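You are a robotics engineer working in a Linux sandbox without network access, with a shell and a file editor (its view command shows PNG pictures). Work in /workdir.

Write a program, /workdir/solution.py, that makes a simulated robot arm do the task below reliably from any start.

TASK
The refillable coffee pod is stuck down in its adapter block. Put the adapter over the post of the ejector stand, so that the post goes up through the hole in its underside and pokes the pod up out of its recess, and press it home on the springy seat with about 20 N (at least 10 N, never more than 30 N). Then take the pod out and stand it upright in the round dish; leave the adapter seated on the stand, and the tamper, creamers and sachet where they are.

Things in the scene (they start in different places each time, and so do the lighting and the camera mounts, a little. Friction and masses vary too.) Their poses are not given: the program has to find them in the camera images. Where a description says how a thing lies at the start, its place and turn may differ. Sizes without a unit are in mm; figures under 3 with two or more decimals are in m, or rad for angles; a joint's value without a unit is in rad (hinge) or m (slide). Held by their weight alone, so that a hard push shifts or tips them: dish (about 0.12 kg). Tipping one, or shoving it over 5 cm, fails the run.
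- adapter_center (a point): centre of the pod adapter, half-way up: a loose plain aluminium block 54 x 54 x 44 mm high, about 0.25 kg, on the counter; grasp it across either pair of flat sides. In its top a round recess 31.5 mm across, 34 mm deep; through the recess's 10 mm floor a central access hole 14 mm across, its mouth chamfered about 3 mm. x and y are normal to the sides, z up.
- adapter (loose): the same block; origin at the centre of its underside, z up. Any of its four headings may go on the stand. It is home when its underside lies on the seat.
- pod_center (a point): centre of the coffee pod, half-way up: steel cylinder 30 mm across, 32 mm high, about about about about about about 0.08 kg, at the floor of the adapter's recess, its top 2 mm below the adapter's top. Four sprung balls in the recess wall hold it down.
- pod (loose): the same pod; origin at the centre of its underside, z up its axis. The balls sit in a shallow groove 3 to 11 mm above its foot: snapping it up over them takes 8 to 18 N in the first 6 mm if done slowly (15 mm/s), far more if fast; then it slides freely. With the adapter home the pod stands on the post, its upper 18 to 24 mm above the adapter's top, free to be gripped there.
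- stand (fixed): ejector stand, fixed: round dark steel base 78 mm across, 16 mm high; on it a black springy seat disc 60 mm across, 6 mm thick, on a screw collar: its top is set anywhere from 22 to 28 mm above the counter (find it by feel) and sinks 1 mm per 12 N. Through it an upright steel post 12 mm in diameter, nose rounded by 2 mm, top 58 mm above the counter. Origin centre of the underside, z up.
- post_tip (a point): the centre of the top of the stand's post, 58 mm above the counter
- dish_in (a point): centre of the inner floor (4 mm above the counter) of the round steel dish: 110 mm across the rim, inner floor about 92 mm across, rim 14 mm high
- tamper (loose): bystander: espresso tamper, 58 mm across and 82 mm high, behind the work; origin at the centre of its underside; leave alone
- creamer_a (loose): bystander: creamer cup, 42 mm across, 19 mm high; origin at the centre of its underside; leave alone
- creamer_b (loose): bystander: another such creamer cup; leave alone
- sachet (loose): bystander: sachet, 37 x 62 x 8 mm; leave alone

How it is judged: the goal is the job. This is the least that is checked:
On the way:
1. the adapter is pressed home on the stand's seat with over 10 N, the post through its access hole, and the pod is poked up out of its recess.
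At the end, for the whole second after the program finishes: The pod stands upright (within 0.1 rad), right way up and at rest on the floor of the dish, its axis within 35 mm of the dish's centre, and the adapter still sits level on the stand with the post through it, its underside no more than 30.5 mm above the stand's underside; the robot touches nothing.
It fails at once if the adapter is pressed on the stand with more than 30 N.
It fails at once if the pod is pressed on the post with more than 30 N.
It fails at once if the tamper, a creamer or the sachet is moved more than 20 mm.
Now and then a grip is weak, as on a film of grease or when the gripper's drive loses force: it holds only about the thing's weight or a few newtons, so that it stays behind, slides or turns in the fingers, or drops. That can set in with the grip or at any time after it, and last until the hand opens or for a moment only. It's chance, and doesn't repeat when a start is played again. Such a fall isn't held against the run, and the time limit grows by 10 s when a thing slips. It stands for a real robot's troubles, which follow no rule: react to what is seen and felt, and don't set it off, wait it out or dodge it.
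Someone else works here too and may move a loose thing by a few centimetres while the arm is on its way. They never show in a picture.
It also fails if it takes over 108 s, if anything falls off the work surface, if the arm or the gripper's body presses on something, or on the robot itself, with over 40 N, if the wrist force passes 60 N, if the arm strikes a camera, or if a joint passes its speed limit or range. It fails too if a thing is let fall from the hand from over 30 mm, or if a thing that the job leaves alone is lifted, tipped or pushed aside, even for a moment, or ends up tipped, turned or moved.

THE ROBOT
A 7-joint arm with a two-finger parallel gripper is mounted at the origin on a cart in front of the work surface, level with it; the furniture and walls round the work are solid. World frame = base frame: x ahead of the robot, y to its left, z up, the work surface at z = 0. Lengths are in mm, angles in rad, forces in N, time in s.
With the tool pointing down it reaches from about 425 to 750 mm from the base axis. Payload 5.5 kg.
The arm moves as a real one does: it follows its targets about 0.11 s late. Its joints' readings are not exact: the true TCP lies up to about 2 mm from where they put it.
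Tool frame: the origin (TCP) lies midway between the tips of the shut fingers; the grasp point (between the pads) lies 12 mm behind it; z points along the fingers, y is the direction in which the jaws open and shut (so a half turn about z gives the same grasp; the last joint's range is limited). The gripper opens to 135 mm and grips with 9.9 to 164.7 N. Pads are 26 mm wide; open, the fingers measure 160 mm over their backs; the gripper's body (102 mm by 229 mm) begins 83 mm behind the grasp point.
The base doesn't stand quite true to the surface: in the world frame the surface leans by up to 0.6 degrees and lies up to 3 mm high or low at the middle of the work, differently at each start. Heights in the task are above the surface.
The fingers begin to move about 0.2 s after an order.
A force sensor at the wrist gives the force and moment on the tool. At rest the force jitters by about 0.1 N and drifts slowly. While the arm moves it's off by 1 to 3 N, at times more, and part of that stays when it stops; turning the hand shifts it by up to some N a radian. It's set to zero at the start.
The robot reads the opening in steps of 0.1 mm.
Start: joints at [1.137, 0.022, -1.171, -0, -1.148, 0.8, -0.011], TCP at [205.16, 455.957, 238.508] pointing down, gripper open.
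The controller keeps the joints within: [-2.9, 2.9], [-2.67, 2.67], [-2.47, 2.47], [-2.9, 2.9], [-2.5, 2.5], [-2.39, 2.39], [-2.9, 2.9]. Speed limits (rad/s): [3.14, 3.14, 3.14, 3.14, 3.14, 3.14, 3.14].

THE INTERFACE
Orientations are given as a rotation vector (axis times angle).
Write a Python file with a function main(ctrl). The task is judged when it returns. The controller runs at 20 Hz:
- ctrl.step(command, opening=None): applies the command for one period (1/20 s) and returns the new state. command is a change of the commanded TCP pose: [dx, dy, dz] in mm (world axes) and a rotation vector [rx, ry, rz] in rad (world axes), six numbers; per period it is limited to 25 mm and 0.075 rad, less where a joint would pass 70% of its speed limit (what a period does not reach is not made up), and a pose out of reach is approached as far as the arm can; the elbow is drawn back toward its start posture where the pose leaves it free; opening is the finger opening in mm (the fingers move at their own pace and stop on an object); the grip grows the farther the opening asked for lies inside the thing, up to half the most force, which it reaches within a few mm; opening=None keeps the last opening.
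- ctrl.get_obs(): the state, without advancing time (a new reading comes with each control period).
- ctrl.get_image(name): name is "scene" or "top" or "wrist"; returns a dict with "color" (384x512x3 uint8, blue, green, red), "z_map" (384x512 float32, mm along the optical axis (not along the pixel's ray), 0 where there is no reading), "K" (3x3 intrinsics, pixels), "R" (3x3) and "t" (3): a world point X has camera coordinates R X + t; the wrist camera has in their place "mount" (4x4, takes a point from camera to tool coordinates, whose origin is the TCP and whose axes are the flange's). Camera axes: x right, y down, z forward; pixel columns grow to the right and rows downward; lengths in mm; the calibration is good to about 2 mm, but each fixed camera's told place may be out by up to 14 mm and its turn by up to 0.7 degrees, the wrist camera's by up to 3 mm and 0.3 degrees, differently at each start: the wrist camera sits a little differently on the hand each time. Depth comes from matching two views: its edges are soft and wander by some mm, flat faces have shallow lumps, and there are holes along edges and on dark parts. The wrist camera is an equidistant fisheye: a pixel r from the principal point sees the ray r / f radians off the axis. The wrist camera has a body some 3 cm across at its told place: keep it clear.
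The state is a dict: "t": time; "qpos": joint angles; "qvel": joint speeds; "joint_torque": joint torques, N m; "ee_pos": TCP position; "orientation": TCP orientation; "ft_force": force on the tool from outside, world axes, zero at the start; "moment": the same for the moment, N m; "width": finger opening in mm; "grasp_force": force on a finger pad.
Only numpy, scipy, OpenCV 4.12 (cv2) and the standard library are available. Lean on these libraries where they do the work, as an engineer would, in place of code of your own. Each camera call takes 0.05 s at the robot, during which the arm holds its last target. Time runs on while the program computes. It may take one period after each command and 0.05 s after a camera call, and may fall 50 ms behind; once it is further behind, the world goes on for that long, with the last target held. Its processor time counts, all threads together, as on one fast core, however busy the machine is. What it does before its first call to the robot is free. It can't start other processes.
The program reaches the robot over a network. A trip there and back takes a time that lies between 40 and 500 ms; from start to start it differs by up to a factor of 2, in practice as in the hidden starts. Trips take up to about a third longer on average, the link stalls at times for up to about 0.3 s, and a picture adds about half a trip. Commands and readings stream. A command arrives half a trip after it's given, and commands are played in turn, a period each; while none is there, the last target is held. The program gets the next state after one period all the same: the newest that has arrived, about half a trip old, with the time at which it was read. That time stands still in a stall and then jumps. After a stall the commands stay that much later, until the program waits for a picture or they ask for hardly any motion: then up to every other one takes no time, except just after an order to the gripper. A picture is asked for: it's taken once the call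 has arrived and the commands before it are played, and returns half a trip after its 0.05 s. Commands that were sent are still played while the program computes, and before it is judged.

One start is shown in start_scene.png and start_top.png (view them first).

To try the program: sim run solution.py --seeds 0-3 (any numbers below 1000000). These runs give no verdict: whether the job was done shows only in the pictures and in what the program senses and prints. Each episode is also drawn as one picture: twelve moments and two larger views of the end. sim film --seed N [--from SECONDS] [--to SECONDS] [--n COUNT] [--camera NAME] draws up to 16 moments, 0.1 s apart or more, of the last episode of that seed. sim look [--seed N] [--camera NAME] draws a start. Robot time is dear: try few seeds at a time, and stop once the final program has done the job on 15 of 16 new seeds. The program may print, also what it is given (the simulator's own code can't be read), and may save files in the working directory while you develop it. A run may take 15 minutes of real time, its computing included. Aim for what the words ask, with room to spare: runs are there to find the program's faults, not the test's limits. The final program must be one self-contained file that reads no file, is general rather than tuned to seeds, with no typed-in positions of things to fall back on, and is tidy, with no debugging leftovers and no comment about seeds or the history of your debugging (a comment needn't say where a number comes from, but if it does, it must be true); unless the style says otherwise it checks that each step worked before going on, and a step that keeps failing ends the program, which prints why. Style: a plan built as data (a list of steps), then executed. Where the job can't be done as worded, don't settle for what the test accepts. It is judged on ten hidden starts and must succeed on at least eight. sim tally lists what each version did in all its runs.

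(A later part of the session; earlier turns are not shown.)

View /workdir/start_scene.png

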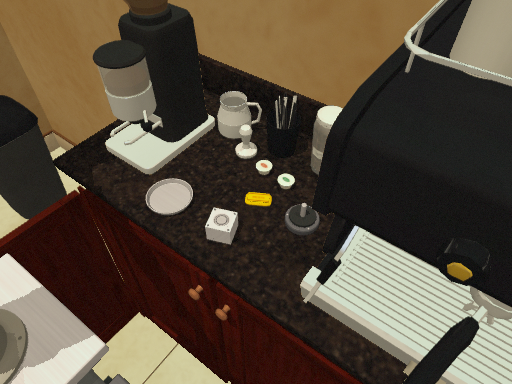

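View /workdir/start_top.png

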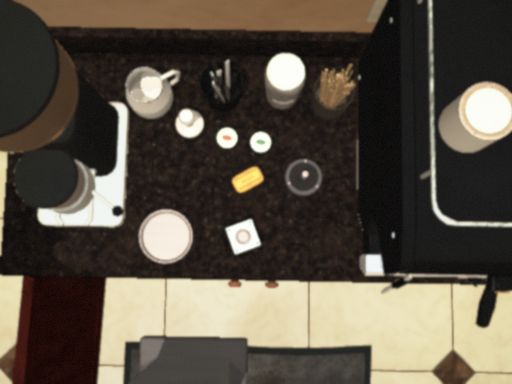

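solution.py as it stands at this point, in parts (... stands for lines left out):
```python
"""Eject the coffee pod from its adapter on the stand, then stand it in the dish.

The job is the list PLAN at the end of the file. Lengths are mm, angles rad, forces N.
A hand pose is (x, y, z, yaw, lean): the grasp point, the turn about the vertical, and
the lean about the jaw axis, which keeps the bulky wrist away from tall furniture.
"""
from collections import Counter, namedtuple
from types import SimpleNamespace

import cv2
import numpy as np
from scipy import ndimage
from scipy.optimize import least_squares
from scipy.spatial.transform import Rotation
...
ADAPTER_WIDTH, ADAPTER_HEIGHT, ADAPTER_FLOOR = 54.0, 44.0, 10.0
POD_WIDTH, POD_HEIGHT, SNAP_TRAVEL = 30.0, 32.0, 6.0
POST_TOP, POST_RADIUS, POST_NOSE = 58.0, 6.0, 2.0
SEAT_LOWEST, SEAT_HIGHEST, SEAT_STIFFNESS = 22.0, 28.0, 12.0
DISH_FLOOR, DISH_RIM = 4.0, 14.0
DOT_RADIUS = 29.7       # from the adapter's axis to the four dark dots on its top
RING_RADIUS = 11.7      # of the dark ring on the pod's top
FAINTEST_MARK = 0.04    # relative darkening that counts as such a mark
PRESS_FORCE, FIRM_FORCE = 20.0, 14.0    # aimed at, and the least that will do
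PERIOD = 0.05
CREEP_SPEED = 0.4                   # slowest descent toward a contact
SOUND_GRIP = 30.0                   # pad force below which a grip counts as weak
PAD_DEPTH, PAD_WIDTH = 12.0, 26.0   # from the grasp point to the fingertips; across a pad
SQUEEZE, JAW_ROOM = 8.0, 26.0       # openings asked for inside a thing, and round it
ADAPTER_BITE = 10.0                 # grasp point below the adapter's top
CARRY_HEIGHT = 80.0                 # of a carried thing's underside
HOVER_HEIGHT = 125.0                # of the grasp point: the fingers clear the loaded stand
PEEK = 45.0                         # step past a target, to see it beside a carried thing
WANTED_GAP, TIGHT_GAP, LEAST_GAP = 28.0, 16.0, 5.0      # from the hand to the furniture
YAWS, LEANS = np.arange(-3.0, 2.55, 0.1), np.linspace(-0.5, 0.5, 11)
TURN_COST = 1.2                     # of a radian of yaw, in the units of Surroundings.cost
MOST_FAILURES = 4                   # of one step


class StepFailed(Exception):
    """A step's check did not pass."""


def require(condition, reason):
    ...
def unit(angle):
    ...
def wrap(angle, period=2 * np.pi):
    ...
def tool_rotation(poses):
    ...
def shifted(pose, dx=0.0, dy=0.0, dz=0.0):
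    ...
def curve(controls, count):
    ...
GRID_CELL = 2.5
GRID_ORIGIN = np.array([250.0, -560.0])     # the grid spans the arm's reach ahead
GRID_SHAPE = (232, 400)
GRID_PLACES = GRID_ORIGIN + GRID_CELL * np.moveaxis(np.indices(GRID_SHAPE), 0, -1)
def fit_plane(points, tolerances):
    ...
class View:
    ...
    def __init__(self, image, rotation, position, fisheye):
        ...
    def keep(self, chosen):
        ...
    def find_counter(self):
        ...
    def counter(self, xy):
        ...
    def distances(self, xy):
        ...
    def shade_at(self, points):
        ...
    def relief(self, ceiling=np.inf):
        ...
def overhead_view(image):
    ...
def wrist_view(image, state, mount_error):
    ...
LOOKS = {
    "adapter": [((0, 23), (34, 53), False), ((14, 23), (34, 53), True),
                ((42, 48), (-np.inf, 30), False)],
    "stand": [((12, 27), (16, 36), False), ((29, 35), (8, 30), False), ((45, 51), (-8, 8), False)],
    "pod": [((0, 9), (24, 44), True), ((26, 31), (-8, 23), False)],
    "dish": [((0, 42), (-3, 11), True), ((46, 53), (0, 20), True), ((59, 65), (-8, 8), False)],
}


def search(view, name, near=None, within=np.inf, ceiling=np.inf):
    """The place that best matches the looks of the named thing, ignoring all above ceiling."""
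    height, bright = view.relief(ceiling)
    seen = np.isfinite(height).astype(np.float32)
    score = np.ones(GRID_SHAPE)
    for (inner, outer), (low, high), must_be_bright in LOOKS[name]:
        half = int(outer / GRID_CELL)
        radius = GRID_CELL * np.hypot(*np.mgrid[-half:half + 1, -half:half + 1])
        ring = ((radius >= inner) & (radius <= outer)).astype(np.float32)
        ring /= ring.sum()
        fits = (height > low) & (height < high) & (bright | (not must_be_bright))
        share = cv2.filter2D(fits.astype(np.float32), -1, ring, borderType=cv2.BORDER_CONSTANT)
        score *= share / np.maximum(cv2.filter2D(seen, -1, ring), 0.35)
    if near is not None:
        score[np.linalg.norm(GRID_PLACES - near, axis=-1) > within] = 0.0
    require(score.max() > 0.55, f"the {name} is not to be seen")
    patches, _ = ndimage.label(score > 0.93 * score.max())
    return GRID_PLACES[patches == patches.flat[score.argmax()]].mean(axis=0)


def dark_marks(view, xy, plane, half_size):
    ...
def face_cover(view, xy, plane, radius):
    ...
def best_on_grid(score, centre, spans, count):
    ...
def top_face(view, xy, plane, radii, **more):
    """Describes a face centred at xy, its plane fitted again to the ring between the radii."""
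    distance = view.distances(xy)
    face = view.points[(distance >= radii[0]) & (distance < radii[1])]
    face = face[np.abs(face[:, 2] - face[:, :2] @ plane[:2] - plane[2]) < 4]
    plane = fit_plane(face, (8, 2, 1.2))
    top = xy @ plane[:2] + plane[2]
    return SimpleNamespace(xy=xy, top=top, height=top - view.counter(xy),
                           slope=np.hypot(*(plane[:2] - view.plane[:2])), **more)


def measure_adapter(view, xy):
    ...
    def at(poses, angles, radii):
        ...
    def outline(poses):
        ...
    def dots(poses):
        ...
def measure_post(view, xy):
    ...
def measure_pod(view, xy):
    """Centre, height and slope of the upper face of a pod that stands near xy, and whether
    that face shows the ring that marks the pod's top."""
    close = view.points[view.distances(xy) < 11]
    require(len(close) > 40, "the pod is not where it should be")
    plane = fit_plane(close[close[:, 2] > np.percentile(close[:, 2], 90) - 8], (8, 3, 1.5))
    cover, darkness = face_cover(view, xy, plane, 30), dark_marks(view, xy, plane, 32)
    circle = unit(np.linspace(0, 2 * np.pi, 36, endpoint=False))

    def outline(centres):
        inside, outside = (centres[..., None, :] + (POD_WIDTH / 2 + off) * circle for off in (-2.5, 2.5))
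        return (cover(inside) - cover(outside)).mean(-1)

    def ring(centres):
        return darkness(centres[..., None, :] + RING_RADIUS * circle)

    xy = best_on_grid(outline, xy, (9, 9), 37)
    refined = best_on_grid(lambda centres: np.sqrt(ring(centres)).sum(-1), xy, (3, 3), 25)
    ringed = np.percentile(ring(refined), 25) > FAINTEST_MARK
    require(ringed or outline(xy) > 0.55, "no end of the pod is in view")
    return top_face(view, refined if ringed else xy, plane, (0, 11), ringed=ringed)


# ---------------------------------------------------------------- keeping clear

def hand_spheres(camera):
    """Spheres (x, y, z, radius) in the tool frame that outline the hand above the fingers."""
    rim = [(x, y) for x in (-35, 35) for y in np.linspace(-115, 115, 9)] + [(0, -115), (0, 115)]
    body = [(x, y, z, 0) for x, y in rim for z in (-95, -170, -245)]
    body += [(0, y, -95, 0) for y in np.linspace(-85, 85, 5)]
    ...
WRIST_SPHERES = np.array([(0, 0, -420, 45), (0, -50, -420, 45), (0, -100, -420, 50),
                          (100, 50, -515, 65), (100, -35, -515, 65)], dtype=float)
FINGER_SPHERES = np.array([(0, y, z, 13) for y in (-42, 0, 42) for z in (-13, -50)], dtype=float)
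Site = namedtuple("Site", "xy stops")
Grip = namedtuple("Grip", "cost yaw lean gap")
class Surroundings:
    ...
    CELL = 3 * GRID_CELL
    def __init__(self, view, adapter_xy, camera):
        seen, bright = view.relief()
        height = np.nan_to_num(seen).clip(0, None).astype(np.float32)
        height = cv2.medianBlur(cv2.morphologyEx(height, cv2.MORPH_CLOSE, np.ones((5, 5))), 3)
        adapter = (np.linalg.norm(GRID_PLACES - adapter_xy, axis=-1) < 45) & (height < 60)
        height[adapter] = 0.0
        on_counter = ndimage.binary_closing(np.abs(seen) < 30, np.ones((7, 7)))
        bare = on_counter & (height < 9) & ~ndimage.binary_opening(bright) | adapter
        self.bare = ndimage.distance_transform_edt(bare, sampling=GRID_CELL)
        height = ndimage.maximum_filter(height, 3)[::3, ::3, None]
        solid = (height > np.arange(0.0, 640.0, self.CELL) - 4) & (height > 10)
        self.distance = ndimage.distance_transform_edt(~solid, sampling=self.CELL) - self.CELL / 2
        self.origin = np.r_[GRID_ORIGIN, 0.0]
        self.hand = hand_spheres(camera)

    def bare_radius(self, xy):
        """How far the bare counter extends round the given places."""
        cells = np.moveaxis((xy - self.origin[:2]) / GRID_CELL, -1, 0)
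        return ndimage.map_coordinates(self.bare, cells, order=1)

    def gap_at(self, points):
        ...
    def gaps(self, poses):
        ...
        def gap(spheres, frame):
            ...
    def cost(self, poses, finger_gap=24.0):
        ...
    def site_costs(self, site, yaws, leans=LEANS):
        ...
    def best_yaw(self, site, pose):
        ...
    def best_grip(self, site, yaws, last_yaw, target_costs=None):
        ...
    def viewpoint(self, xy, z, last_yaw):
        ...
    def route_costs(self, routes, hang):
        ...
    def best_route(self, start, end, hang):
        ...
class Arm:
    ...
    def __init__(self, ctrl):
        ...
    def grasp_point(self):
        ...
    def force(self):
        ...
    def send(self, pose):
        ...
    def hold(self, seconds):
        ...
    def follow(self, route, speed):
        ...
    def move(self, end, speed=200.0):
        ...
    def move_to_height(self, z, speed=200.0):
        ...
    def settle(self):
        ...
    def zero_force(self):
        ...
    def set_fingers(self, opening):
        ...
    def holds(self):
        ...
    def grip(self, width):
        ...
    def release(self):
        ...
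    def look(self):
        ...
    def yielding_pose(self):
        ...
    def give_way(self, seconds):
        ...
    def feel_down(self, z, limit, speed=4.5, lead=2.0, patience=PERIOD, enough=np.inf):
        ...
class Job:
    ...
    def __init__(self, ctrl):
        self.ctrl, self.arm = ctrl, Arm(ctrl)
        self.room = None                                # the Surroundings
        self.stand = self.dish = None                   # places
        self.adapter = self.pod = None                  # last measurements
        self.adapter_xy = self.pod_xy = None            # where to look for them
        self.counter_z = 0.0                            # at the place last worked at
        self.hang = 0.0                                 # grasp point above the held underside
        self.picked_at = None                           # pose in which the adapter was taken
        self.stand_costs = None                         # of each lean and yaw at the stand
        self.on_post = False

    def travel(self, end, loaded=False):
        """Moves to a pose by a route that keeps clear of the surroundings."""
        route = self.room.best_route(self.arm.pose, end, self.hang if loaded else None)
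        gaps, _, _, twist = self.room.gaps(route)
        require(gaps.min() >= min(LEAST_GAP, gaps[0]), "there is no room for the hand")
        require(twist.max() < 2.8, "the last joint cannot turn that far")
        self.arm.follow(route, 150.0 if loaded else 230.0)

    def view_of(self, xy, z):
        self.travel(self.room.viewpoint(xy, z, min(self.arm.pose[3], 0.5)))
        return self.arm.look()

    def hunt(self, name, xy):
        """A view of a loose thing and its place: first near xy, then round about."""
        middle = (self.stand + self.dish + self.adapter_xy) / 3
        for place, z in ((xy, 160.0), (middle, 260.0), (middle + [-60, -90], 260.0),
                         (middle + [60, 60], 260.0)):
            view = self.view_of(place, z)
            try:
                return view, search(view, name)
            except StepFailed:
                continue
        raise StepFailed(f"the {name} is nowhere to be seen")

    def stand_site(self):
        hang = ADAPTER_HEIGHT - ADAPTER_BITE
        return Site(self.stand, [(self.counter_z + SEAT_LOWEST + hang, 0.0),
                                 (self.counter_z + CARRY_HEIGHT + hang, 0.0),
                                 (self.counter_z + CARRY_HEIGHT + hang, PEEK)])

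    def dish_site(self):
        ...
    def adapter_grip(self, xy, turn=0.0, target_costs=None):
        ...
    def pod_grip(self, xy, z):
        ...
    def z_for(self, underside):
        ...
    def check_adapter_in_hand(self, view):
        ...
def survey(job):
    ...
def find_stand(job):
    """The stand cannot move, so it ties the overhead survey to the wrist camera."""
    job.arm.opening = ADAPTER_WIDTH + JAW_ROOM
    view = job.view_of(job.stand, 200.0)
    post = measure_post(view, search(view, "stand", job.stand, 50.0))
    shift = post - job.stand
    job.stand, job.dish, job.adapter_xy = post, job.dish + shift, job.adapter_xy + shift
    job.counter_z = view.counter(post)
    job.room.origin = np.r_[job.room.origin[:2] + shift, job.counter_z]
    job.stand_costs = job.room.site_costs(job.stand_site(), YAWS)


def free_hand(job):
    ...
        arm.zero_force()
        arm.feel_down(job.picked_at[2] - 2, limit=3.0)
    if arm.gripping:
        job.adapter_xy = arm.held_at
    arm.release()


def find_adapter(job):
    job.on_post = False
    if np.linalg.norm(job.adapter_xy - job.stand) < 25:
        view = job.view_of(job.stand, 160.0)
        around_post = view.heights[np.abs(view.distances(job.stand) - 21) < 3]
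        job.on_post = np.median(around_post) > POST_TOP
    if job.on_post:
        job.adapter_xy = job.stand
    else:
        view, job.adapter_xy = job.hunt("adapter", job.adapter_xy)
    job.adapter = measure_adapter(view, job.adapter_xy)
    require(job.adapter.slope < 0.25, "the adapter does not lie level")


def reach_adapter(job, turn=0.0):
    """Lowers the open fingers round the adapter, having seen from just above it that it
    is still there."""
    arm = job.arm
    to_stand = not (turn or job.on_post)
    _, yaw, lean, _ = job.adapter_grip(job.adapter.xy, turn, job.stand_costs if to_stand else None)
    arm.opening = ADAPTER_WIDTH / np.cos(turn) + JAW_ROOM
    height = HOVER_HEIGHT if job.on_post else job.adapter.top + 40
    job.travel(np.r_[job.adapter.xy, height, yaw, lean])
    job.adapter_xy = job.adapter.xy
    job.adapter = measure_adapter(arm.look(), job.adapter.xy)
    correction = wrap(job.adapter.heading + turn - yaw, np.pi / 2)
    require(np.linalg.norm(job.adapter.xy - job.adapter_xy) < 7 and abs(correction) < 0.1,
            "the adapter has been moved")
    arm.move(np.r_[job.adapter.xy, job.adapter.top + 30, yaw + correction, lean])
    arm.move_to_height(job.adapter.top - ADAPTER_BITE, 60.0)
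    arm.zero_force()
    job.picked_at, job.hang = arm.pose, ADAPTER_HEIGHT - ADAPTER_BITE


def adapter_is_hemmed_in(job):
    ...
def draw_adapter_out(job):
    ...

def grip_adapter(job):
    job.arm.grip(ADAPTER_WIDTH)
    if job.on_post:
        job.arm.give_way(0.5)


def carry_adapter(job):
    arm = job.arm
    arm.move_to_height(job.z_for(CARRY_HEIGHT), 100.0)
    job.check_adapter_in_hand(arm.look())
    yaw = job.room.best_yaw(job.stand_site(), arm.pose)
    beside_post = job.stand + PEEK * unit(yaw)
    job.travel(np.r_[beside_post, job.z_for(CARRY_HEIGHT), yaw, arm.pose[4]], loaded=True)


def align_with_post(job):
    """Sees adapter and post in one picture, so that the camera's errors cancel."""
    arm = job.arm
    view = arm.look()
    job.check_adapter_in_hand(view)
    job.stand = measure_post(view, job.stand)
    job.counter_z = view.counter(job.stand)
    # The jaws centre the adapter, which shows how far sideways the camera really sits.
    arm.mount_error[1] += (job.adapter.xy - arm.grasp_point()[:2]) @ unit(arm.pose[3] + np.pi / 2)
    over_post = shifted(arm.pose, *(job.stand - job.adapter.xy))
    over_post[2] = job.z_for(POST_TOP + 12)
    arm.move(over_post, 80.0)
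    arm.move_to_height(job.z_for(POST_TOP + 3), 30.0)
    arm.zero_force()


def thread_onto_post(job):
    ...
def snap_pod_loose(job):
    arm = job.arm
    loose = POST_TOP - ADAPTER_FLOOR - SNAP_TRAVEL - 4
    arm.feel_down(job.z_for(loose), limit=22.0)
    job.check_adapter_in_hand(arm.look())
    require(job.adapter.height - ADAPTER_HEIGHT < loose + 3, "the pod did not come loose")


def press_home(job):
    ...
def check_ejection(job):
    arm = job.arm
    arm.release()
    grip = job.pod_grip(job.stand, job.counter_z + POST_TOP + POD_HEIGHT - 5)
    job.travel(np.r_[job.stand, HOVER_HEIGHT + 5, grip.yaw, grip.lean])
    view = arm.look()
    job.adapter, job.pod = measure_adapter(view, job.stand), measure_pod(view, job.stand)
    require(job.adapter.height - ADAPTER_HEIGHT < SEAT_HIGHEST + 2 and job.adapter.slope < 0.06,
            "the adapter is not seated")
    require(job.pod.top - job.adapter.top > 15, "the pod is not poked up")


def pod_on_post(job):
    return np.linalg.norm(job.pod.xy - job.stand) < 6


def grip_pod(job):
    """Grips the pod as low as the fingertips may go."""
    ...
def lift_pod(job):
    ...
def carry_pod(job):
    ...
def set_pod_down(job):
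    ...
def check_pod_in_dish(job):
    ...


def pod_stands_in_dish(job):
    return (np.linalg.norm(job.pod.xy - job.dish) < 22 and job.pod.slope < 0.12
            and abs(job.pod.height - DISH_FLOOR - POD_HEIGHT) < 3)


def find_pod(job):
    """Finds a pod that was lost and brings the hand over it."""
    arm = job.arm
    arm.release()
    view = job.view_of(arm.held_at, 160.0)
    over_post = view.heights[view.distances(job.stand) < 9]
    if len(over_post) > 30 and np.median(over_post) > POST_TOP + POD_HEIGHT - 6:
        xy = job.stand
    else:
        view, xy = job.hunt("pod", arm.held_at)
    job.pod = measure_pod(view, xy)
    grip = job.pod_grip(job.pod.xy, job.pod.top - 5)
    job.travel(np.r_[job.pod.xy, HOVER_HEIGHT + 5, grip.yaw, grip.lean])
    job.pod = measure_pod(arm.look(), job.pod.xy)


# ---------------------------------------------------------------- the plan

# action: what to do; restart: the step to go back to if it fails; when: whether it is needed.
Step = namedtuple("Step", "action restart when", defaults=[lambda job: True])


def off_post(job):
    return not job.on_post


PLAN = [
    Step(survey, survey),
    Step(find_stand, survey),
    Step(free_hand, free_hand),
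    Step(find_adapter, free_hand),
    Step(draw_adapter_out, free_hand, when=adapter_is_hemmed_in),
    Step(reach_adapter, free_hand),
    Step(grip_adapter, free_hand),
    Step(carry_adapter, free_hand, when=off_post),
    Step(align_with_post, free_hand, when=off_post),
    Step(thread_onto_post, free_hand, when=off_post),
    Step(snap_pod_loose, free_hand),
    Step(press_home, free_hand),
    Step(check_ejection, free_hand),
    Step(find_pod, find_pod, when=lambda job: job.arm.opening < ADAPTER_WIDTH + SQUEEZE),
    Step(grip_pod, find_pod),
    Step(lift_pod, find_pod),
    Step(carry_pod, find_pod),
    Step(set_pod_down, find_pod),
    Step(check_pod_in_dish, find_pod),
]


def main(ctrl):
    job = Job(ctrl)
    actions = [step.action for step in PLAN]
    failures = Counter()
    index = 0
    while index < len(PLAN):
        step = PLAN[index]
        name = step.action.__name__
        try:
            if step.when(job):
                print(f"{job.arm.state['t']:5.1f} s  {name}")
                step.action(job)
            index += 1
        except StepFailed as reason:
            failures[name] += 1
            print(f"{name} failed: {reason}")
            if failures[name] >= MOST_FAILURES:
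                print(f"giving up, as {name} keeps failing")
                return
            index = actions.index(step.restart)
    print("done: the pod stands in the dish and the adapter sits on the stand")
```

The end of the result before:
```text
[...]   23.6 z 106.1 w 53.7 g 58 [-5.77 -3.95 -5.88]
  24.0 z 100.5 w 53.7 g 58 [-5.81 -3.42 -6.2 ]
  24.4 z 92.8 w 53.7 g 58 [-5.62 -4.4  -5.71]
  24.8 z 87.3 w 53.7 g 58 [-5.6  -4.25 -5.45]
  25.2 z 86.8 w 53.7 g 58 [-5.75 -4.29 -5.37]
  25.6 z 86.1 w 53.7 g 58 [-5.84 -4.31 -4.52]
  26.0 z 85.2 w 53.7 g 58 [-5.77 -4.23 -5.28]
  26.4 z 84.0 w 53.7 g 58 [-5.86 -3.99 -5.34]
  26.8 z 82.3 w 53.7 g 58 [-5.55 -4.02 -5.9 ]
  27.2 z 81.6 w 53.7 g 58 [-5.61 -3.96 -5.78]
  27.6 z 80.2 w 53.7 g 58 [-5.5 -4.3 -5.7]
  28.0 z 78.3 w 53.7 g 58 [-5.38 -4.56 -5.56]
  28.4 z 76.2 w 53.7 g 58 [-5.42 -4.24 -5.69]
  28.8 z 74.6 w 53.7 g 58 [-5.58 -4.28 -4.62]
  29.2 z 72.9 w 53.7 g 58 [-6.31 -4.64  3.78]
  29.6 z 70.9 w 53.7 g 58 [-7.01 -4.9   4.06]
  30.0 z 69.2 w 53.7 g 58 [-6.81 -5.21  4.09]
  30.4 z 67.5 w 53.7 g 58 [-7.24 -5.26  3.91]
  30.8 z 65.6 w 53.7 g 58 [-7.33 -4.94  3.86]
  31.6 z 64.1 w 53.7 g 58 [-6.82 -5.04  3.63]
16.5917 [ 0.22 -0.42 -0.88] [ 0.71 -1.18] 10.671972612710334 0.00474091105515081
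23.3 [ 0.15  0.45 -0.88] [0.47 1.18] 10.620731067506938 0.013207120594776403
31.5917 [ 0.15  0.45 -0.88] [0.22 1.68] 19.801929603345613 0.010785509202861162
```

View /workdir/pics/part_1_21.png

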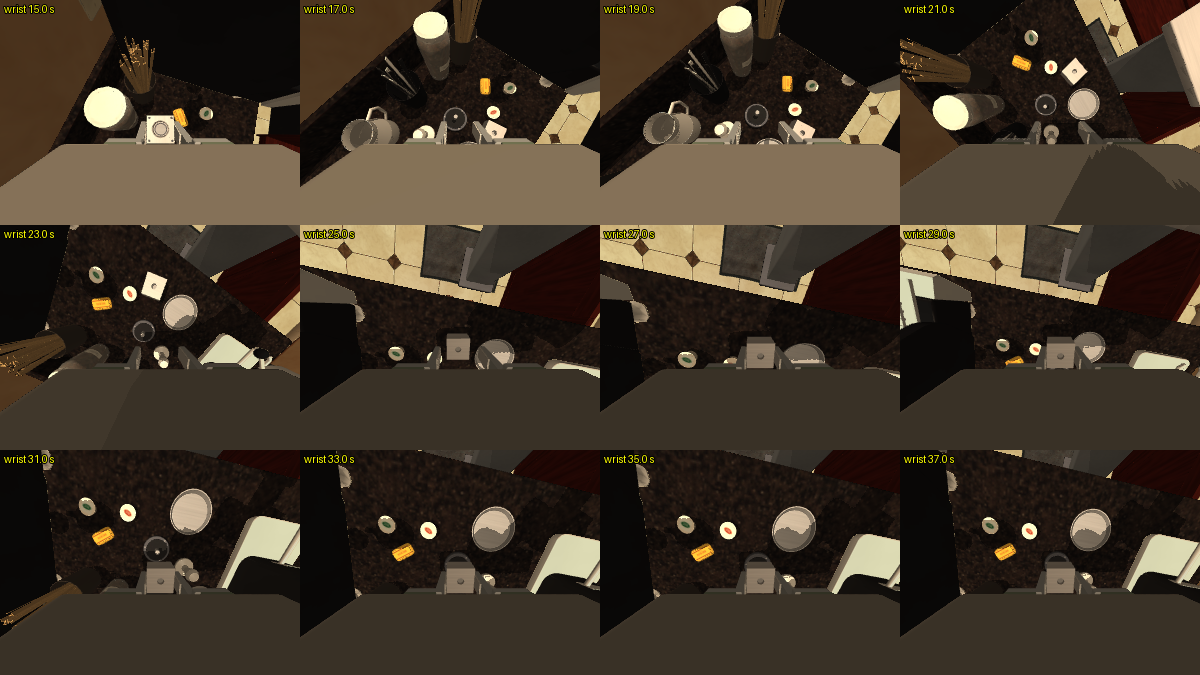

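```bash
cd /workdir; cat > t10.py <<'E'
from solution import *
import pickle
np.set_printoptions(precision=2,suppress=True,linewidth=180)
T=[]
for f,t0 in [('16173834',74),('16149966',59),('16288630',74),('16132480',55.5)]:
    log,ims=pickle.load(open(f'data/run_{f}.pkl','rb'));print(f);row=[]
    for n,im,o in ims[2:]:
        if o['t']>t0 and len(row)<6:
            v=wrist_view(im,o,np.zeros(3))
            try:xy=search(v,'pod',np.array([520,-150]),150)
            except StepFailed: print('none');continue
            print(o['t'],xy)
            g=np.mgrid[-30:30:.2,-30:30:.2];P=np.dstack([g[0]+xy[0],g[1]+xy[1],g[0]*0+v.counter(xy)+28]);row.append(v.shade_at(P).astype('u1'))
    row+=[np.zeros((300,300),'u1')]*(6-len(row));T.append(np.hstack(row))
cv2.imwrite('m.png',np.vstack(T))
E
python3 t10.py
```

View /workdir/m.png

```text
16173834
74.4417 [ 428.04 -218.11]
79.5083 [ 428.9  -216.84]
80.325 [ 428.38 -217.06]
82.25 [ 427.87 -215.56]
84.6833 [ 429.79 -217.21]
85.5 [ 428.9  -216.99]
16149966
59.4167 [ 491.79 -166.71]
62.7917 [ 492.79 -165.74]
63.6583 [ 492.27 -165.3 ]
65.7417 [ 490.62 -164.73]
67.9333 [ 493.26 -165.97]
68.7583 [ 492.57 -165.47]
16288630
74.5333 [ 491.05 -267.89]
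79.1 [ 485.29 -268.97]
79.8 [ 485.15 -269.41]
80.5917 [ 484.71 -269.26]
81.3083 [ 485.15 -269.41]
83.6333 [ 485.   -268.75]
16132480
none
59.3417 [604.82 -94.46]
59.975 [606.67 -95.14]
60.6417 [603.98 -93.98]
61.2667 [601.25 -97.5 ]
61.9083 [603.85 -93.56]
62.55 [604.43 -94.77]
```

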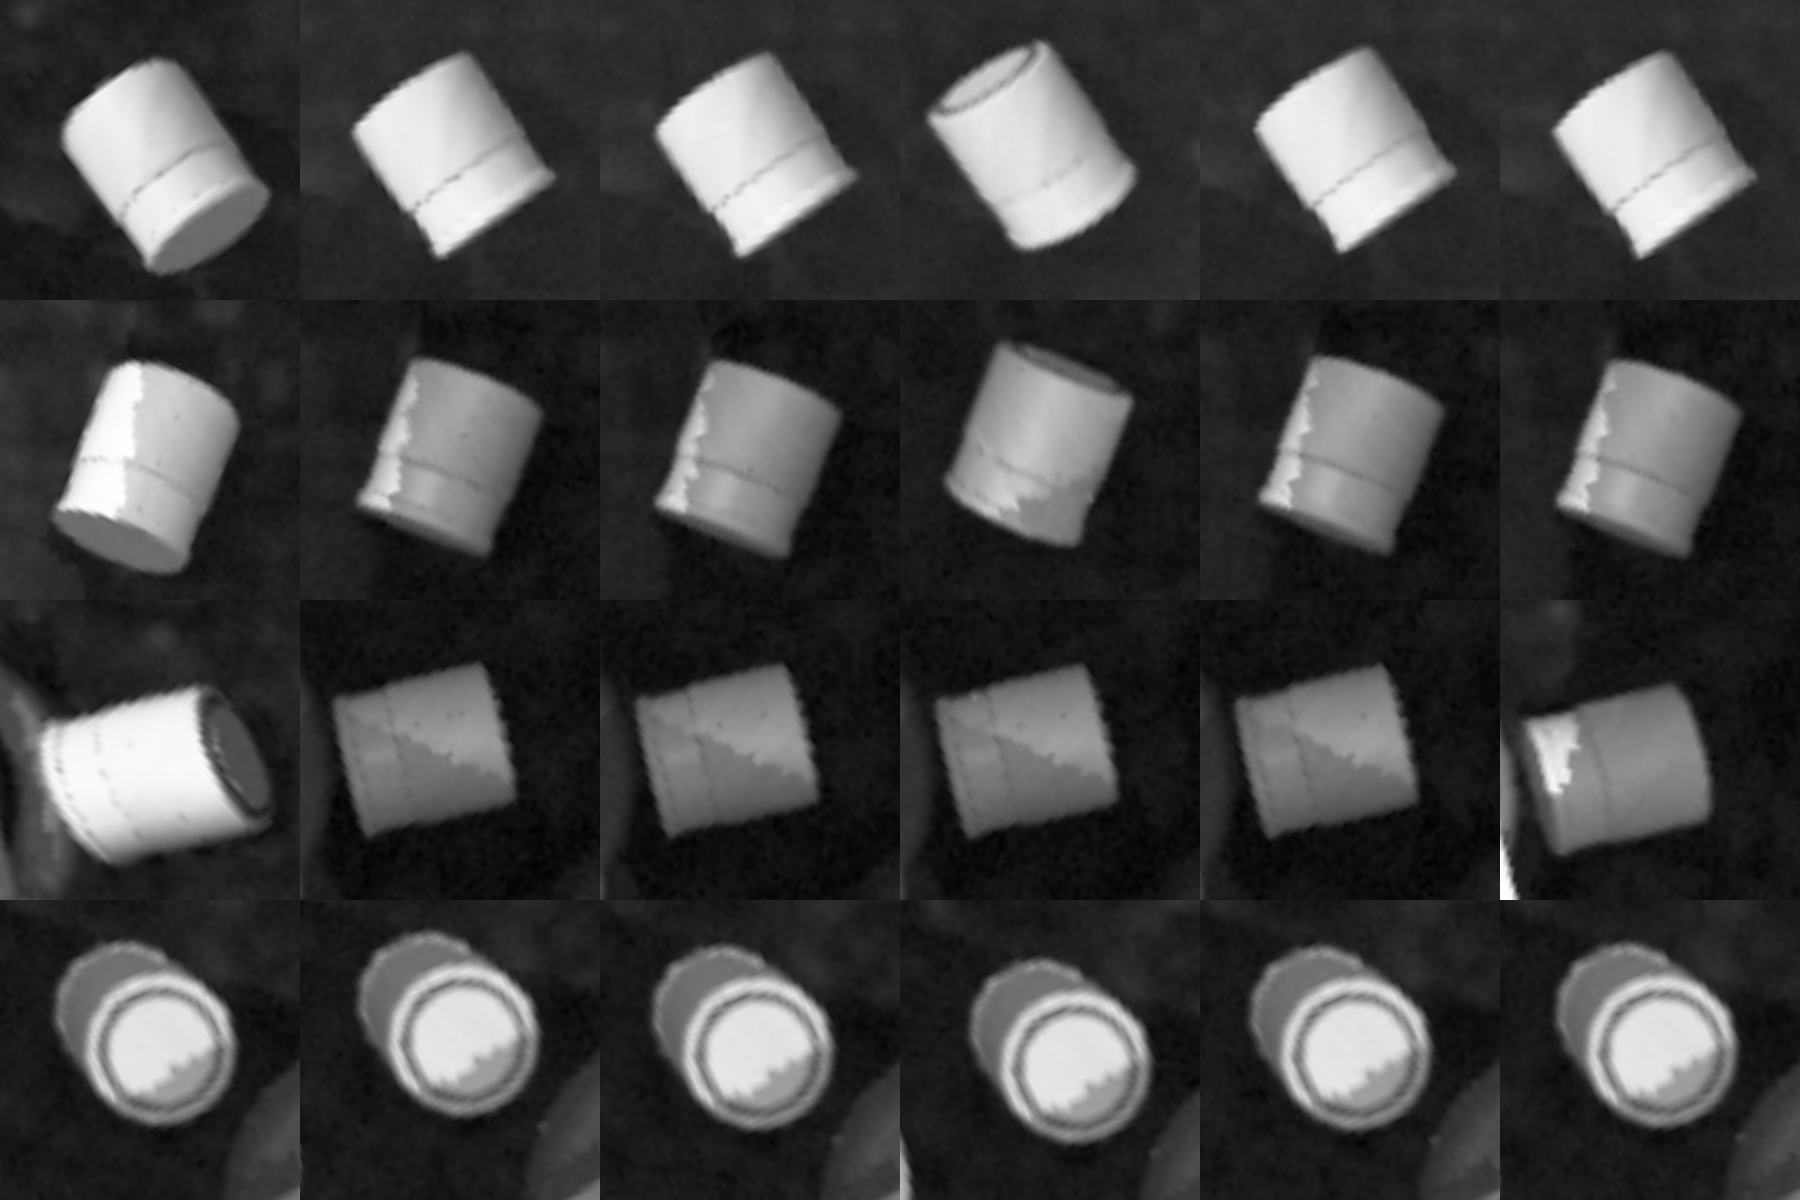

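```bash
cd /workdir; python3 - <<'E'
s=open('solution.py').read()
def between(a,b,new):
    global s
    i=s.index(a);j=s.index(b,i);s=s[:i]+new+s[j:]
def rep(a,b):
    global s
    assert a in s,a
    s=s.replace(a,b)
rep('''def search(view, name, near=None, within=np.inf, ceiling=np.inf):
    """The place that best matches the looks of the named thing, ignoring all above ceiling."""
    height, bright = view.relief(ceiling)''','''def within(radius, xy):
    """The grid cells near a place."""
    return np.linalg.norm(GRID_PLACES - xy, axis=-1) < radius


def search(view, name, cells=True, ceiling=np.inf):
    """Which of the grid cells best matches the looks of the named thing, ignoring all that
    is above ceiling."""
    height, bright = view.relief(ceiling)''')
rep('    score = np.ones(GRID_SHAPE)\n','    score = np.ones(GRID_SHAPE) * cells\n')
between('    if near is not None:','    require(score.max()','')
rep('(np.linalg.norm(GRID_PLACES - adapter_xy, axis=-1) < 45)','within(45, adapter_xy)')
rep('search(view, "stand", job.stand, 50.0)','search(view, "stand", within(50, job.stand))')
rep('''    return SimpleNamespace(xy=xy, top=top, height=top - view.counter(xy),
                           slope=np.hypot(*(plane[:2] - view.plane[:2])), **more)''','''    gradient = plane[:2] - view.plane[:2]
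    return SimpleNamespace(xy=xy, top=top, height=top - view.counter(xy), gradient=gradient,
                           slope=np.hypot(*gradient), **more)''')
rep('(0, 11), ringed=ringed)','(0, 11), ringed=ringed, lying=False)')
rep('''# ---------------------------------------------------------------- keeping clear''','''def measure_loose_pod(view, xy):
    """Measures a pod near xy that may stand or lie. For one that lies, heading is the
    direction from its foot to its top, told by the groove's edge near the foot."""
    radius = POD_WIDTH / 2
    close = view.points[view.distances(xy) < 12]
    require(len(close) > 40, "the pod is not where it should be")
    top = np.percentile(close[:, 2], 85)
    close = close[close[:, 2] > top - 9]
    close = close[::len(close) // 150 + 1] - [*xy, top - radius]

    def roundness(fits):
        across = unit(fits[:, 0] + np.pi / 2) @ close[:, :2].T - fits[:, 1:2]
        return -np.minimum(np.abs(np.hypot(across, close[:, 2] - fits[:, 2:]) - radius), 2).mean(axis=1)

    fit = best_on_grid(roundness, (0, 0, 0), (np.pi / 2, 6, 1.5), 17)
    fit = best_on_grid(roundness, fit, (0.2, 1, 0.5), 13)
    design = np.c_[close[:, :2], np.ones(len(close))]
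    unevenness = np.abs(design @ fit_plane(close, (9, 3)) - close[:, 2])
    if np.minimum(unevenness, 2).mean() < -roundness(fit[None])[0]:
        return measure_pod(view, xy)

    axis, across = np.r_[unit(fit[0]), 0], np.r_[unit(fit[0] + np.pi / 2), 0]
    centre = np.r_[xy, top - radius + fit[2]] + fit[1] * across
    local = (view.points[view.distances(xy) < 26] - centre) @ np.c_[axis, across, [0, 0, 1]]
    ridge = local[(np.abs(local[:, 1]) < 6) & (np.abs(local[:, 2] - radius) < 3.5), 0]
    require(len(ridge) > 30, "the pod's side is not in view")
    centre = centre + axis * np.percentile(ridge, [3, 97]).mean()
    along, angles = np.linspace(-12, 12, 49), np.linspace(-0.7, 0.7, 21)[:, None]
    arc = radius * (np.sin(angles) * across + np.cos(angles) * [0, 0, 1])
    shades = np.log(view.shade_at(centre + along[:, None, None] * axis + arc) + 10)
    line = np.median(ndimage.gaussian_filter1d(shades, 1.8, axis=0, order=2, mode="nearest"), axis=1)
    groove = along[np.where(np.abs(np.abs(along) - 5) < 3.5, line, -np.inf).argmax()]
    return SimpleNamespace(xy=centre[:2], top=centre[2] + radius, lying=True,
                           heading=fit[0] + (np.pi if groove > 0 else 0.0))


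# ---------------------------------------------------------------- keeping clear''')
rep('''    def bare_radius(self''','''    def add_cylinder(self, xy, radius, height):
        cells = self.origin + self.CELL * np.moveaxis(np.indices(self.distance.shape), 0, -1)
        beside = np.linalg.norm(cells[..., :2] - xy, axis=-1) - radius
        above = cells[..., 2] - self.origin[2] - height
        self.distance = np.minimum(self.distance, np.hypot(beside.clip(0), above.clip(0)))

    def open_cells(self):
        """The grid cells in which the survey saw nothing of any height."""
        return self.gap_at(np.dstack([GRID_PLACES, np.full(GRID_SHAPE, 30.0)])) > 4

    def bare_radius(self''')
between('    def hunt(self','    def stand_site','''    def hunt(self, name, xy, least_height_on_post):
        """A view of a loose thing and its place, which is the stand's if it sits on the post.
        Looks first at xy, then round about."""
        middle = (self.stand + self.dish) / 2
        for place, z in ((xy, 160.0), (middle, 260.0), (middle + [-60, -90], 260.0),
                         (middle + [60, 60], 260.0)):
            view = self.view_of(place, z)
            over_post = view.heights[view.distances(self.stand) < 14]
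            if len(over_post) > 30 and np.median(over_post) > least_height_on_post:
                return view, self.stand
            with suppress(StepFailed):
                return view, search(view, name, self.room.open_cells())
        raise StepFailed(f"the {name} is nowhere to be seen")

''')
rep('from types import','from contextlib import suppress\nfrom types import')
between('def find_adapter(','def reach_adapter','''def find_adapter(job):
    view, job.adapter_xy = job.hunt("adapter", job.adapter_xy, POST_TOP + 4)
    job.on_post = np.array_equal(job.adapter_xy, job.stand)
    job.adapter = measure_adapter(view, job.adapter_xy)
    require(job.adapter.slope < 0.35, "the adapter does not lie level")
    middle = view.points[view.distances(job.adapter.xy) < 10, 2]
    require(np.mean(middle < job.adapter.top - 5) < 0.2, "the adapter lies upside down")


''')
rep('''    job.check_adapter_in_hand(arm.look())
    yaw = job''','''    view = arm.look()
    require(arm.holds(), "the adapter fell from the fingers")
    tilt = measure_adapter(view, arm.pose[:2]).gradient @ unit(arm.pose[3])
    if abs(tilt) > 0.03:
        job.travel(arm.pose + [0, 0, 0, 0, np.arctan(tilt)], loaded=True)
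        view = arm.look()
    job.check_adapter_in_hand(view)
    yaw = job''')
rep('def carry_adapter(job):\n','def carry_adapter(job):\n    """Lifts the adapter, levels it if it hangs askew, and brings it beside the post."""\n')
rep('150.0 if loaded','130.0 if loaded')
between('def pod_on_post(','# ---------------------------------------------------------------- the plan','''def find_pod(job):
    """Finds a pod that has left the fingers, and brings the hand over it if it stands."""
    arm = job.arm
    arm.release()
    view, xy = job.hunt("pod", arm.held_at, POST_TOP + POD_HEIGHT - 8)
    with suppress(StepFailed):
        job.dish = search(view, "dish", within(100, job.dish), ceiling=DISH_RIM + 8)
    if np.array_equal(xy, job.stand):
        pod = measure_pod(view, xy)
    else:
        job.pod_has_fallen = True
        job.room.add_cylinder(job.stand, ADAPTER_WIDTH / np.sqrt(2), SEAT_HIGHEST + ADAPTER_HEIGHT)
        pod = measure_loose_pod(view, xy)
    if not (pod.lying or stands_in_dish(pod, job.dish)):
        grip = job.pod_grip(pod.xy, pod.top - 5)
        job.travel(np.r_[pod.xy, HOVER_HEIGHT + 5, grip.yaw, grip.lean])
        pod = measure_pod(arm.look(), pod.xy)
    job.pod = pod


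def stands_in_dish(pod, dish):
    return (np.linalg.norm(pod.xy - dish) < 22 and pod.slope < 0.12
            and abs(pod.height - DISH_FLOOR - POD_HEIGHT) < 3)


def tip_depth(lean):
    """How far the lowest corner of the fingertips lies below the grasp point."""
    return PAD_DEPTH * np.cos(lean) + PAD_WIDTH / 2 * np.abs(np.sin(lean))


def take_pod(job, xy, z):
    """Lowers the open fingers round the pod and closes them."""
    arm = job.arm
    arm.opening = POD_WIDTH + JAW_ROOM
    arm.move(np.r_[xy, job.pod.top + tip_depth(arm.pose[4]) + 8, arm.pose[3:]])
    arm.move_to_height(z, 50.0)
    arm.zero_force()
    job.pod = None
    arm.grip(POD_WIDTH)
    arm.give_way(0.3)


def centre_on_dish(job, yaw_for):
    """Looks for the dish, which may have been moved, and follows it. Returns the view's pod."""
    arm = job.arm
    view = arm.look()
    require(arm.holds(), "the pod fell from the fingers")
    job.dish = search(view, "dish", within(100, job.dish), ceiling=DISH_RIM + 8)
    job.counter_z = view.counter(job.dish)
    if np.linalg.norm(job.dish - arm.pose[:2]) > 6:
        job.travel(np.r_[job.dish, arm.pose[2], yaw_for(arm.pose), arm.pose[4]], loaded=True)


def stand_pod_up(job):
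    """Grips a lying pod with the hand leaning toward its top, and sets it in the dish with the
    hand leaning the other way, so that it falls onto its foot. Where there is no room to
    lean, lays it in the dish instead, turned so that there is room next time."""
    arm, pod = job.arm, job.pod
    xy = pod.xy + 4 * unit(pod.heading)
    bearing = np.arctan2(xy[1], xy[0])
    poses = np.array([(*xy, pod.top - POD_WIDTH + 5 + tip_depth(lean),
                       bearing + wrap(pod.heading + turn - bearing), side * lean)
                      for turn, side in ((0, 1), (np.pi, -1))
                      for lean in np.linspace(-0.3, TIPPING_LEAN, 10)])
    sides = np.repeat([1, -1], 10)
    tips_up = sides * poses[:, 4] > TIPPING_LEAN - 0.15
    cost = job.room.cost(poses, 12.0) + 12 * ~tips_up - sides * poses[:, 4] * tips_up * 4
    best = (cost + 0.3 * np.abs(poses[:, 3] - arm.pose[3])).argmin()
    pick, side = poses[best], sides[best]
    require(job.room.gaps(pick[None])[0][0] > LEAST_GAP, "there is no room to grip the pod")

    job.travel(np.r_[xy, HOVER_HEIGHT, pick[3:]])
    job.pod = measure_loose_pod(arm.look(), pod.xy)
    if not (job.pod.lying and abs(wrap(job.pod.heading - pod.heading)) < 0.3):
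        job.pod = None
        raise StepFailed("the pod looks different from nearby")
    take_pod(job, job.pod.xy + 4 * unit(pod.heading), pick[2])
    job.hang = 28.0
    lift_pod(job)

    lean = -side * TIPPING_LEAN if tips_up[best] else pick[4]
    room_for = lean if tips_up[best] else side * TIPPING_LEAN

    def yaw_for(pose):
        return job.room.best_yaw(job.dish_site(), np.r_[pose[:4], room_for])

    job.travel(np.r_[job.dish, arm.pose[2], yaw_for(arm.pose), lean], loaded=True)
    centre_on_dish(job, yaw_for)
    arm.move_to_height(job.z_for(DISH_FLOOR + 6), 60.0)
    set_pod_down(job)


def grip_pod(job):
    """Grips the upright pod as low as the fingertips may go."""
    pod = job.pod
    on_post = np.linalg.norm(pod.xy - job.stand) < 6
    z = (job.adapter.top + 4.5 if on_post else pod.top - 17) + tip_depth(job.arm.pose[4])
    job.hang = z - (pod.top - POD_HEIGHT)
    take_pod(job, pod.xy, z)


def lift_pod(job):
    arm = job.arm
    arm.move_to_height(job.z_for(CARRY_HEIGHT + 4), 70.0)
    arm.settle()
    require(arm.holds(), "the pod stayed behind")


def carry_pod(job):
    """Brings the pod low over the dish, looking twice on the way down."""
    arm = job.arm

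    def yaw_for(pose):
        return job.room.best_yaw(job.dish_site(), pose)

    job.travel(np.r_[job.dish, arm.pose[2], yaw_for(arm.pose), arm.pose[4]], loaded=True)
    for foot in (DISH_RIM + 22, DISH_FLOOR + 6):
        view, seen_from = centre_on_dish(job, yaw_for)
        with suppress(StepFailed):
            job.hang = seen_from[2] - (measure_pod(view, seen_from[:2]).top - POD_HEIGHT)
        arm.move_to_height(job.z_for(foot), 60.0)


def set_pod_down(job):
    arm = job.arm
    arm.zero_force()
    touched = arm.feel_down(job.z_for(DISH_FLOOR - 12), limit=2.5)
    arm.release()
    require(touched, "the dish was not felt")


def check_pod_in_dish(job):
    job.pod = None
    view = job.arm.look()
    job.dish = search(view, "dish", within(100, job.dish), ceiling=DISH_RIM + 8)
    pod = measure_loose_pod(view, search(view, "pod", within(50, job.dish)))
    require(not pod.lying and stands_in_dish(pod, job.dish), "the pod does not stand in the dish")
    require(pod.ringed or not job.pod_has_fallen, "the pod seems to be upside down")


''')
rep('''follows it. Returns the view's pod."""
    arm = job.arm
    view = arm.look()''','''follows it.
    Returns the view and the pose it was taken in."""
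    arm = job.arm
    view, seen_from = arm.look(), arm.pose''')
rep('''yaw_for(arm.pose), arm.pose[4]], loaded=True)


def stand_pod_up''','''yaw_for(arm.pose), arm.pose[4]], loaded=True)
    return view, seen_from


def stand_pod_up''')
rep('        self.on_post = False\n','        self.on_post = False                            # whether the adapter is threaded on\n        self.pod_has_fallen = False\n')
rep('TURN_COST =','TIPPING_LEAN = 0.6                  # either way, to stand a lying pod up\nTURN_COST =')
rep('MOST_FAILURES = 4                   # of one step','MOST_TRIES = 5                      # of one step')
s=s[:s.index('# ---------------------------------------------------------------- the plan')]+'''# ---------------------------------------------------------------- the plan

# What to do, where to go on from if it fails, whether it is needed, and where to go on from
# if it works (by default the next step).
Step = namedtuple("Step", "action on_failure when then", defaults=[lambda job: True, None])


def adapter_is_off_post(job):
    return not job.on_post


def pod_is_lost(job):
    return job.pod is None


def pod_is_lying(job):
    return job.pod.lying


def pod_is_not_in_dish(job):
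    return job.pod is None or not stands_in_dish(job.pod, job.dish)


PLAN = [
    Step(survey, on_failure=survey),
    Step(find_stand, on_failure=find_stand),
    Step(free_hand, on_failure=free_hand),
    Step(find_adapter, on_failure=free_hand),
    Step(draw_adapter_out, on_failure=free_hand, when=adapter_is_hemmed_in),
    Step(reach_adapter, on_failure=free_hand),
    Step(grip_adapter, on_failure=free_hand),
    Step(carry_adapter, on_failure=free_hand, when=adapter_is_off_post),
    Step(align_with_post, on_failure=carry_adapter, when=adapter_is_off_post),
    Step(thread_onto_post, on_failure=carry_adapter, when=adapter_is_off_post),
    Step(snap_pod_loose, on_failure=free_hand),
    Step(press_home, on_failure=free_hand),
    Step(check_ejection, on_failure=free_hand),
    Step(find_pod, on_failure=find_pod, when=pod_is_lost),
    Step(stand_pod_up, on_failure=find_pod, when=pod_is_lying, then=find_pod),
    Step(grip_pod, on_failure=find_pod, when=pod_is_not_in_dish),
    Step(lift_pod, on_failure=find_pod, when=pod_is_not_in_dish),
    Step(carry_pod, on_failure=find_pod, when=pod_is_not_in_dish),
    Step(set_pod_down, on_failure=find_pod, when=pod_is_not_in_dish),
    Step(check_pod_in_dish, on_failure=find_pod),
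]


def main(ctrl):
    job = Job(ctrl)
    actions = [step.action for step in PLAN]
    tries = Counter()
    index = 0
    while index < len(PLAN):
        step = PLAN[index]
        name = step.action.__name__
        if not step.when(job):
            index += 1
            continue
        tries[name] += 1
        if tries[name] > MOST_TRIES:
            print(f"giving up: {name} has been tried {MOST_TRIES} times")
            return
        print(f"{job.arm.state['t']:5.1f} s  {name}")
        try:
            step.action(job)
            index = actions.index(step.then) if step.then else index + 1
        except StepFailed as reason:
            print(f"{name} failed: {reason}")
            index = actions.index(step.on_failure)
    print("done: the pod stands in the dish and the adapter sits on the stand")
'''
rep('''    arm.move_to_height(job.z_for(CARRY_HEIGHT), 100.0)
    view''','''    require(arm.holds(), "the adapter fell from the fingers")
    arm.move_to_height(job.z_for(CARRY_HEIGHT), 100.0)
    view''')
open('solution.py','w').write(s)
E
cat > t10.py <<'E'
from solution import *
import pickle,time
np.set_printoptions(precision=2,suppress=True,linewidth=180)
for f,t0 in [('16173834',74),('16149966',59),('16288630',74),('16132480',55.5)]+[(g.split('_')[1][:-4],-1) for g in __import__('glob').glob('data/run_15*')]:
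    log,ims=pickle.load(open(f'data/run_{f}.pkl','rb'));print(f,end=' ')
    for n,im,o in (ims[2:] if t0>0 else ims[-1:]):
        if o['t']>t0:
            v=wrist_view(im,o,np.zeros(3))
            try:
                xy=search(v,'pod',within(150,[520,-150]) if t0>0 else within(30,o['ee_pos'][:2]));t=time.time();p=measure_loose_pod(v,xy);print(p.xy,round(p.top,1),round(wrap(p.heading),2) if p.lying else ('up',p.ringed,round(p.slope,2)),end=' | ')
            except StepFailed as e: print(e,end=' | ')
    print()
E
python3 t10.py
```

```text
16173834 [ 428.69 -216.92] 31.7 -2.52 | [ 429.64 -217.03] 31.1 -2.52 | [ 428.9  -216.31] 31.5 -2.55 | [ 427.6  -215.78] 32.1 -2.46 | [ 429.64 -217.12] 31.2 -2.49 | [ 429.33 -217.2 ] 31.5 -2.55 | [ 427.6 -216.5] 32.1 -2.55 | [ 429.31 -216.57] 31.5 -2.42 | [ 429.3  -216.95] 31.5 -2.55 | [ 427.51 -216.33] 32.0 -2.45 | [ 429.58 -216.53] 31.3 -2.49 | [ 429.8  -217.13] 31.3 -2.68 | [ 427.52 -216.65] 32.2 -2.59 | 
16149966 [ 492.53 -166.74] 28.5 2.88 | [ 492.78 -166.34] 28.3 2.85 | [ 492.83 -166.25] 28.3 2.85 | [ 491.23 -164.62] 28.3 2.75 | [ 493.08 -166.26] 28.3 2.85 | [ 492.52 -166.45] 28.2 2.75 | [ 491.57 -164.87] 28.1 2.72 | [ 492.71 -166.15] 28.3 2.88 | [ 492.26 -167.16] 28.6 2.81 | [ 492.41 -166.17] 28.4 2.82 | [ 492.59 -166.52] 28.2 2.78 | [ 491.59 -164.37] 28.3 2.72 | 
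16288630 [ 491.87 -271.76] 31.0 1.86 | [ 486.54 -273.58] 29.5 1.8 | [ 486.17 -273.86] 29.3 1.83 | [ 486.52 -273.77] 29.4 1.83 | [ 486.15 -273.77] 29.4 1.83 | [ 489.2  -274.42] 30.0 1.83 | [ 486.87 -273.84] 29.4 1.83 | [ 486.5  -273.88] 29.2 1.8 | [ 486.9  -274.06] 29.4 1.86 | [ 486.66 -273.65] 29.4 1.83 | 
16132480 the pod is not to be seen | [603.57 -93.46] 38.7 ('up', np.True_, np.float64(0.04)) | [603.67 -93.64] 38.6 ('up', np.True_, np.float64(0.05)) | [603.48 -93.48] 38.8 ('up', np.True_, np.float64(0.04)) | [602.67 -95.12] 39.6 2.88 | [603.35 -93.56] 38.8 ('up', np.True_, np.float64(0.02)) | [603.43 -93.52] 38.6 ('up', np.True_, np.float64(0.03)) | [603.4  -93.55] 38.7 ('up', np.True_, np.float64(0.03)) | [603.65 -93.38] 38.6 ('up', np.True_, np.float64(0.02)) | 
15855002 [ 566.93 -139.18] 39.2 ('up', np.True_, np.float64(0.01)) | 
15957419 [ 584.51 -144.51] 38.5 ('up', np.True_, np.float64(0.01)) | 
15873651 [ 517.71 -292.43] 41.8 ('up', np.True_, np.float64(0.01)) | 
15765026 [ 442.89 -116.18] 41.3 ('up', np.True_, np.float64(0.01)) | 
15839135 [ 557.18 -127.3 ] 38.6 -2.36 | 
15543847 [ 446.59 -114.14] 39.0 ('up', np.True_, np.float64(0.01)) | 
15870855 [ 487.  -121.5] 41.9 ('up', np.True_, np.float64(0.01)) | 
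15767253 [555.65 -19.12] 38.9 ('up', np.True_, np.float64(0.02)) | 
15769621 [ 480.36 -332.42] 43.0 ('up', np.True_, np.float64(0.02)) | 
15131467 [ 506.44 -123.94] 38.7 ('up', np.True_, np.float64(0.02)) | 
15535912 [490.12 -71.33] 39.3 ('up', np.True_, np.float64(0.01)) | 
15601153 [553.12 -37.18] 33.8 ('up', np.True_, np.float64(0.01)) | 
15419654 [ 459.18 -168.65] 39.5 ('up', np.True_, np.float64(0.03)) | 
15915766 [ 485.76 -299.83] 42.2 ('up', np.True_, np.float64(0.02)) | 
15763481 [553.27 -37.57] 33.8 ('up', np.True_, np.float64(0.01)) | 
15507124 [555.5  -19.57] 38.8 ('up', np.True_, np.float64(0.02)) | 
15503077 [616.85 -95.98] 37.6 ('up', np.True_, np.float64(0.01)) | 
15034135 the pod is not to be seen |
```

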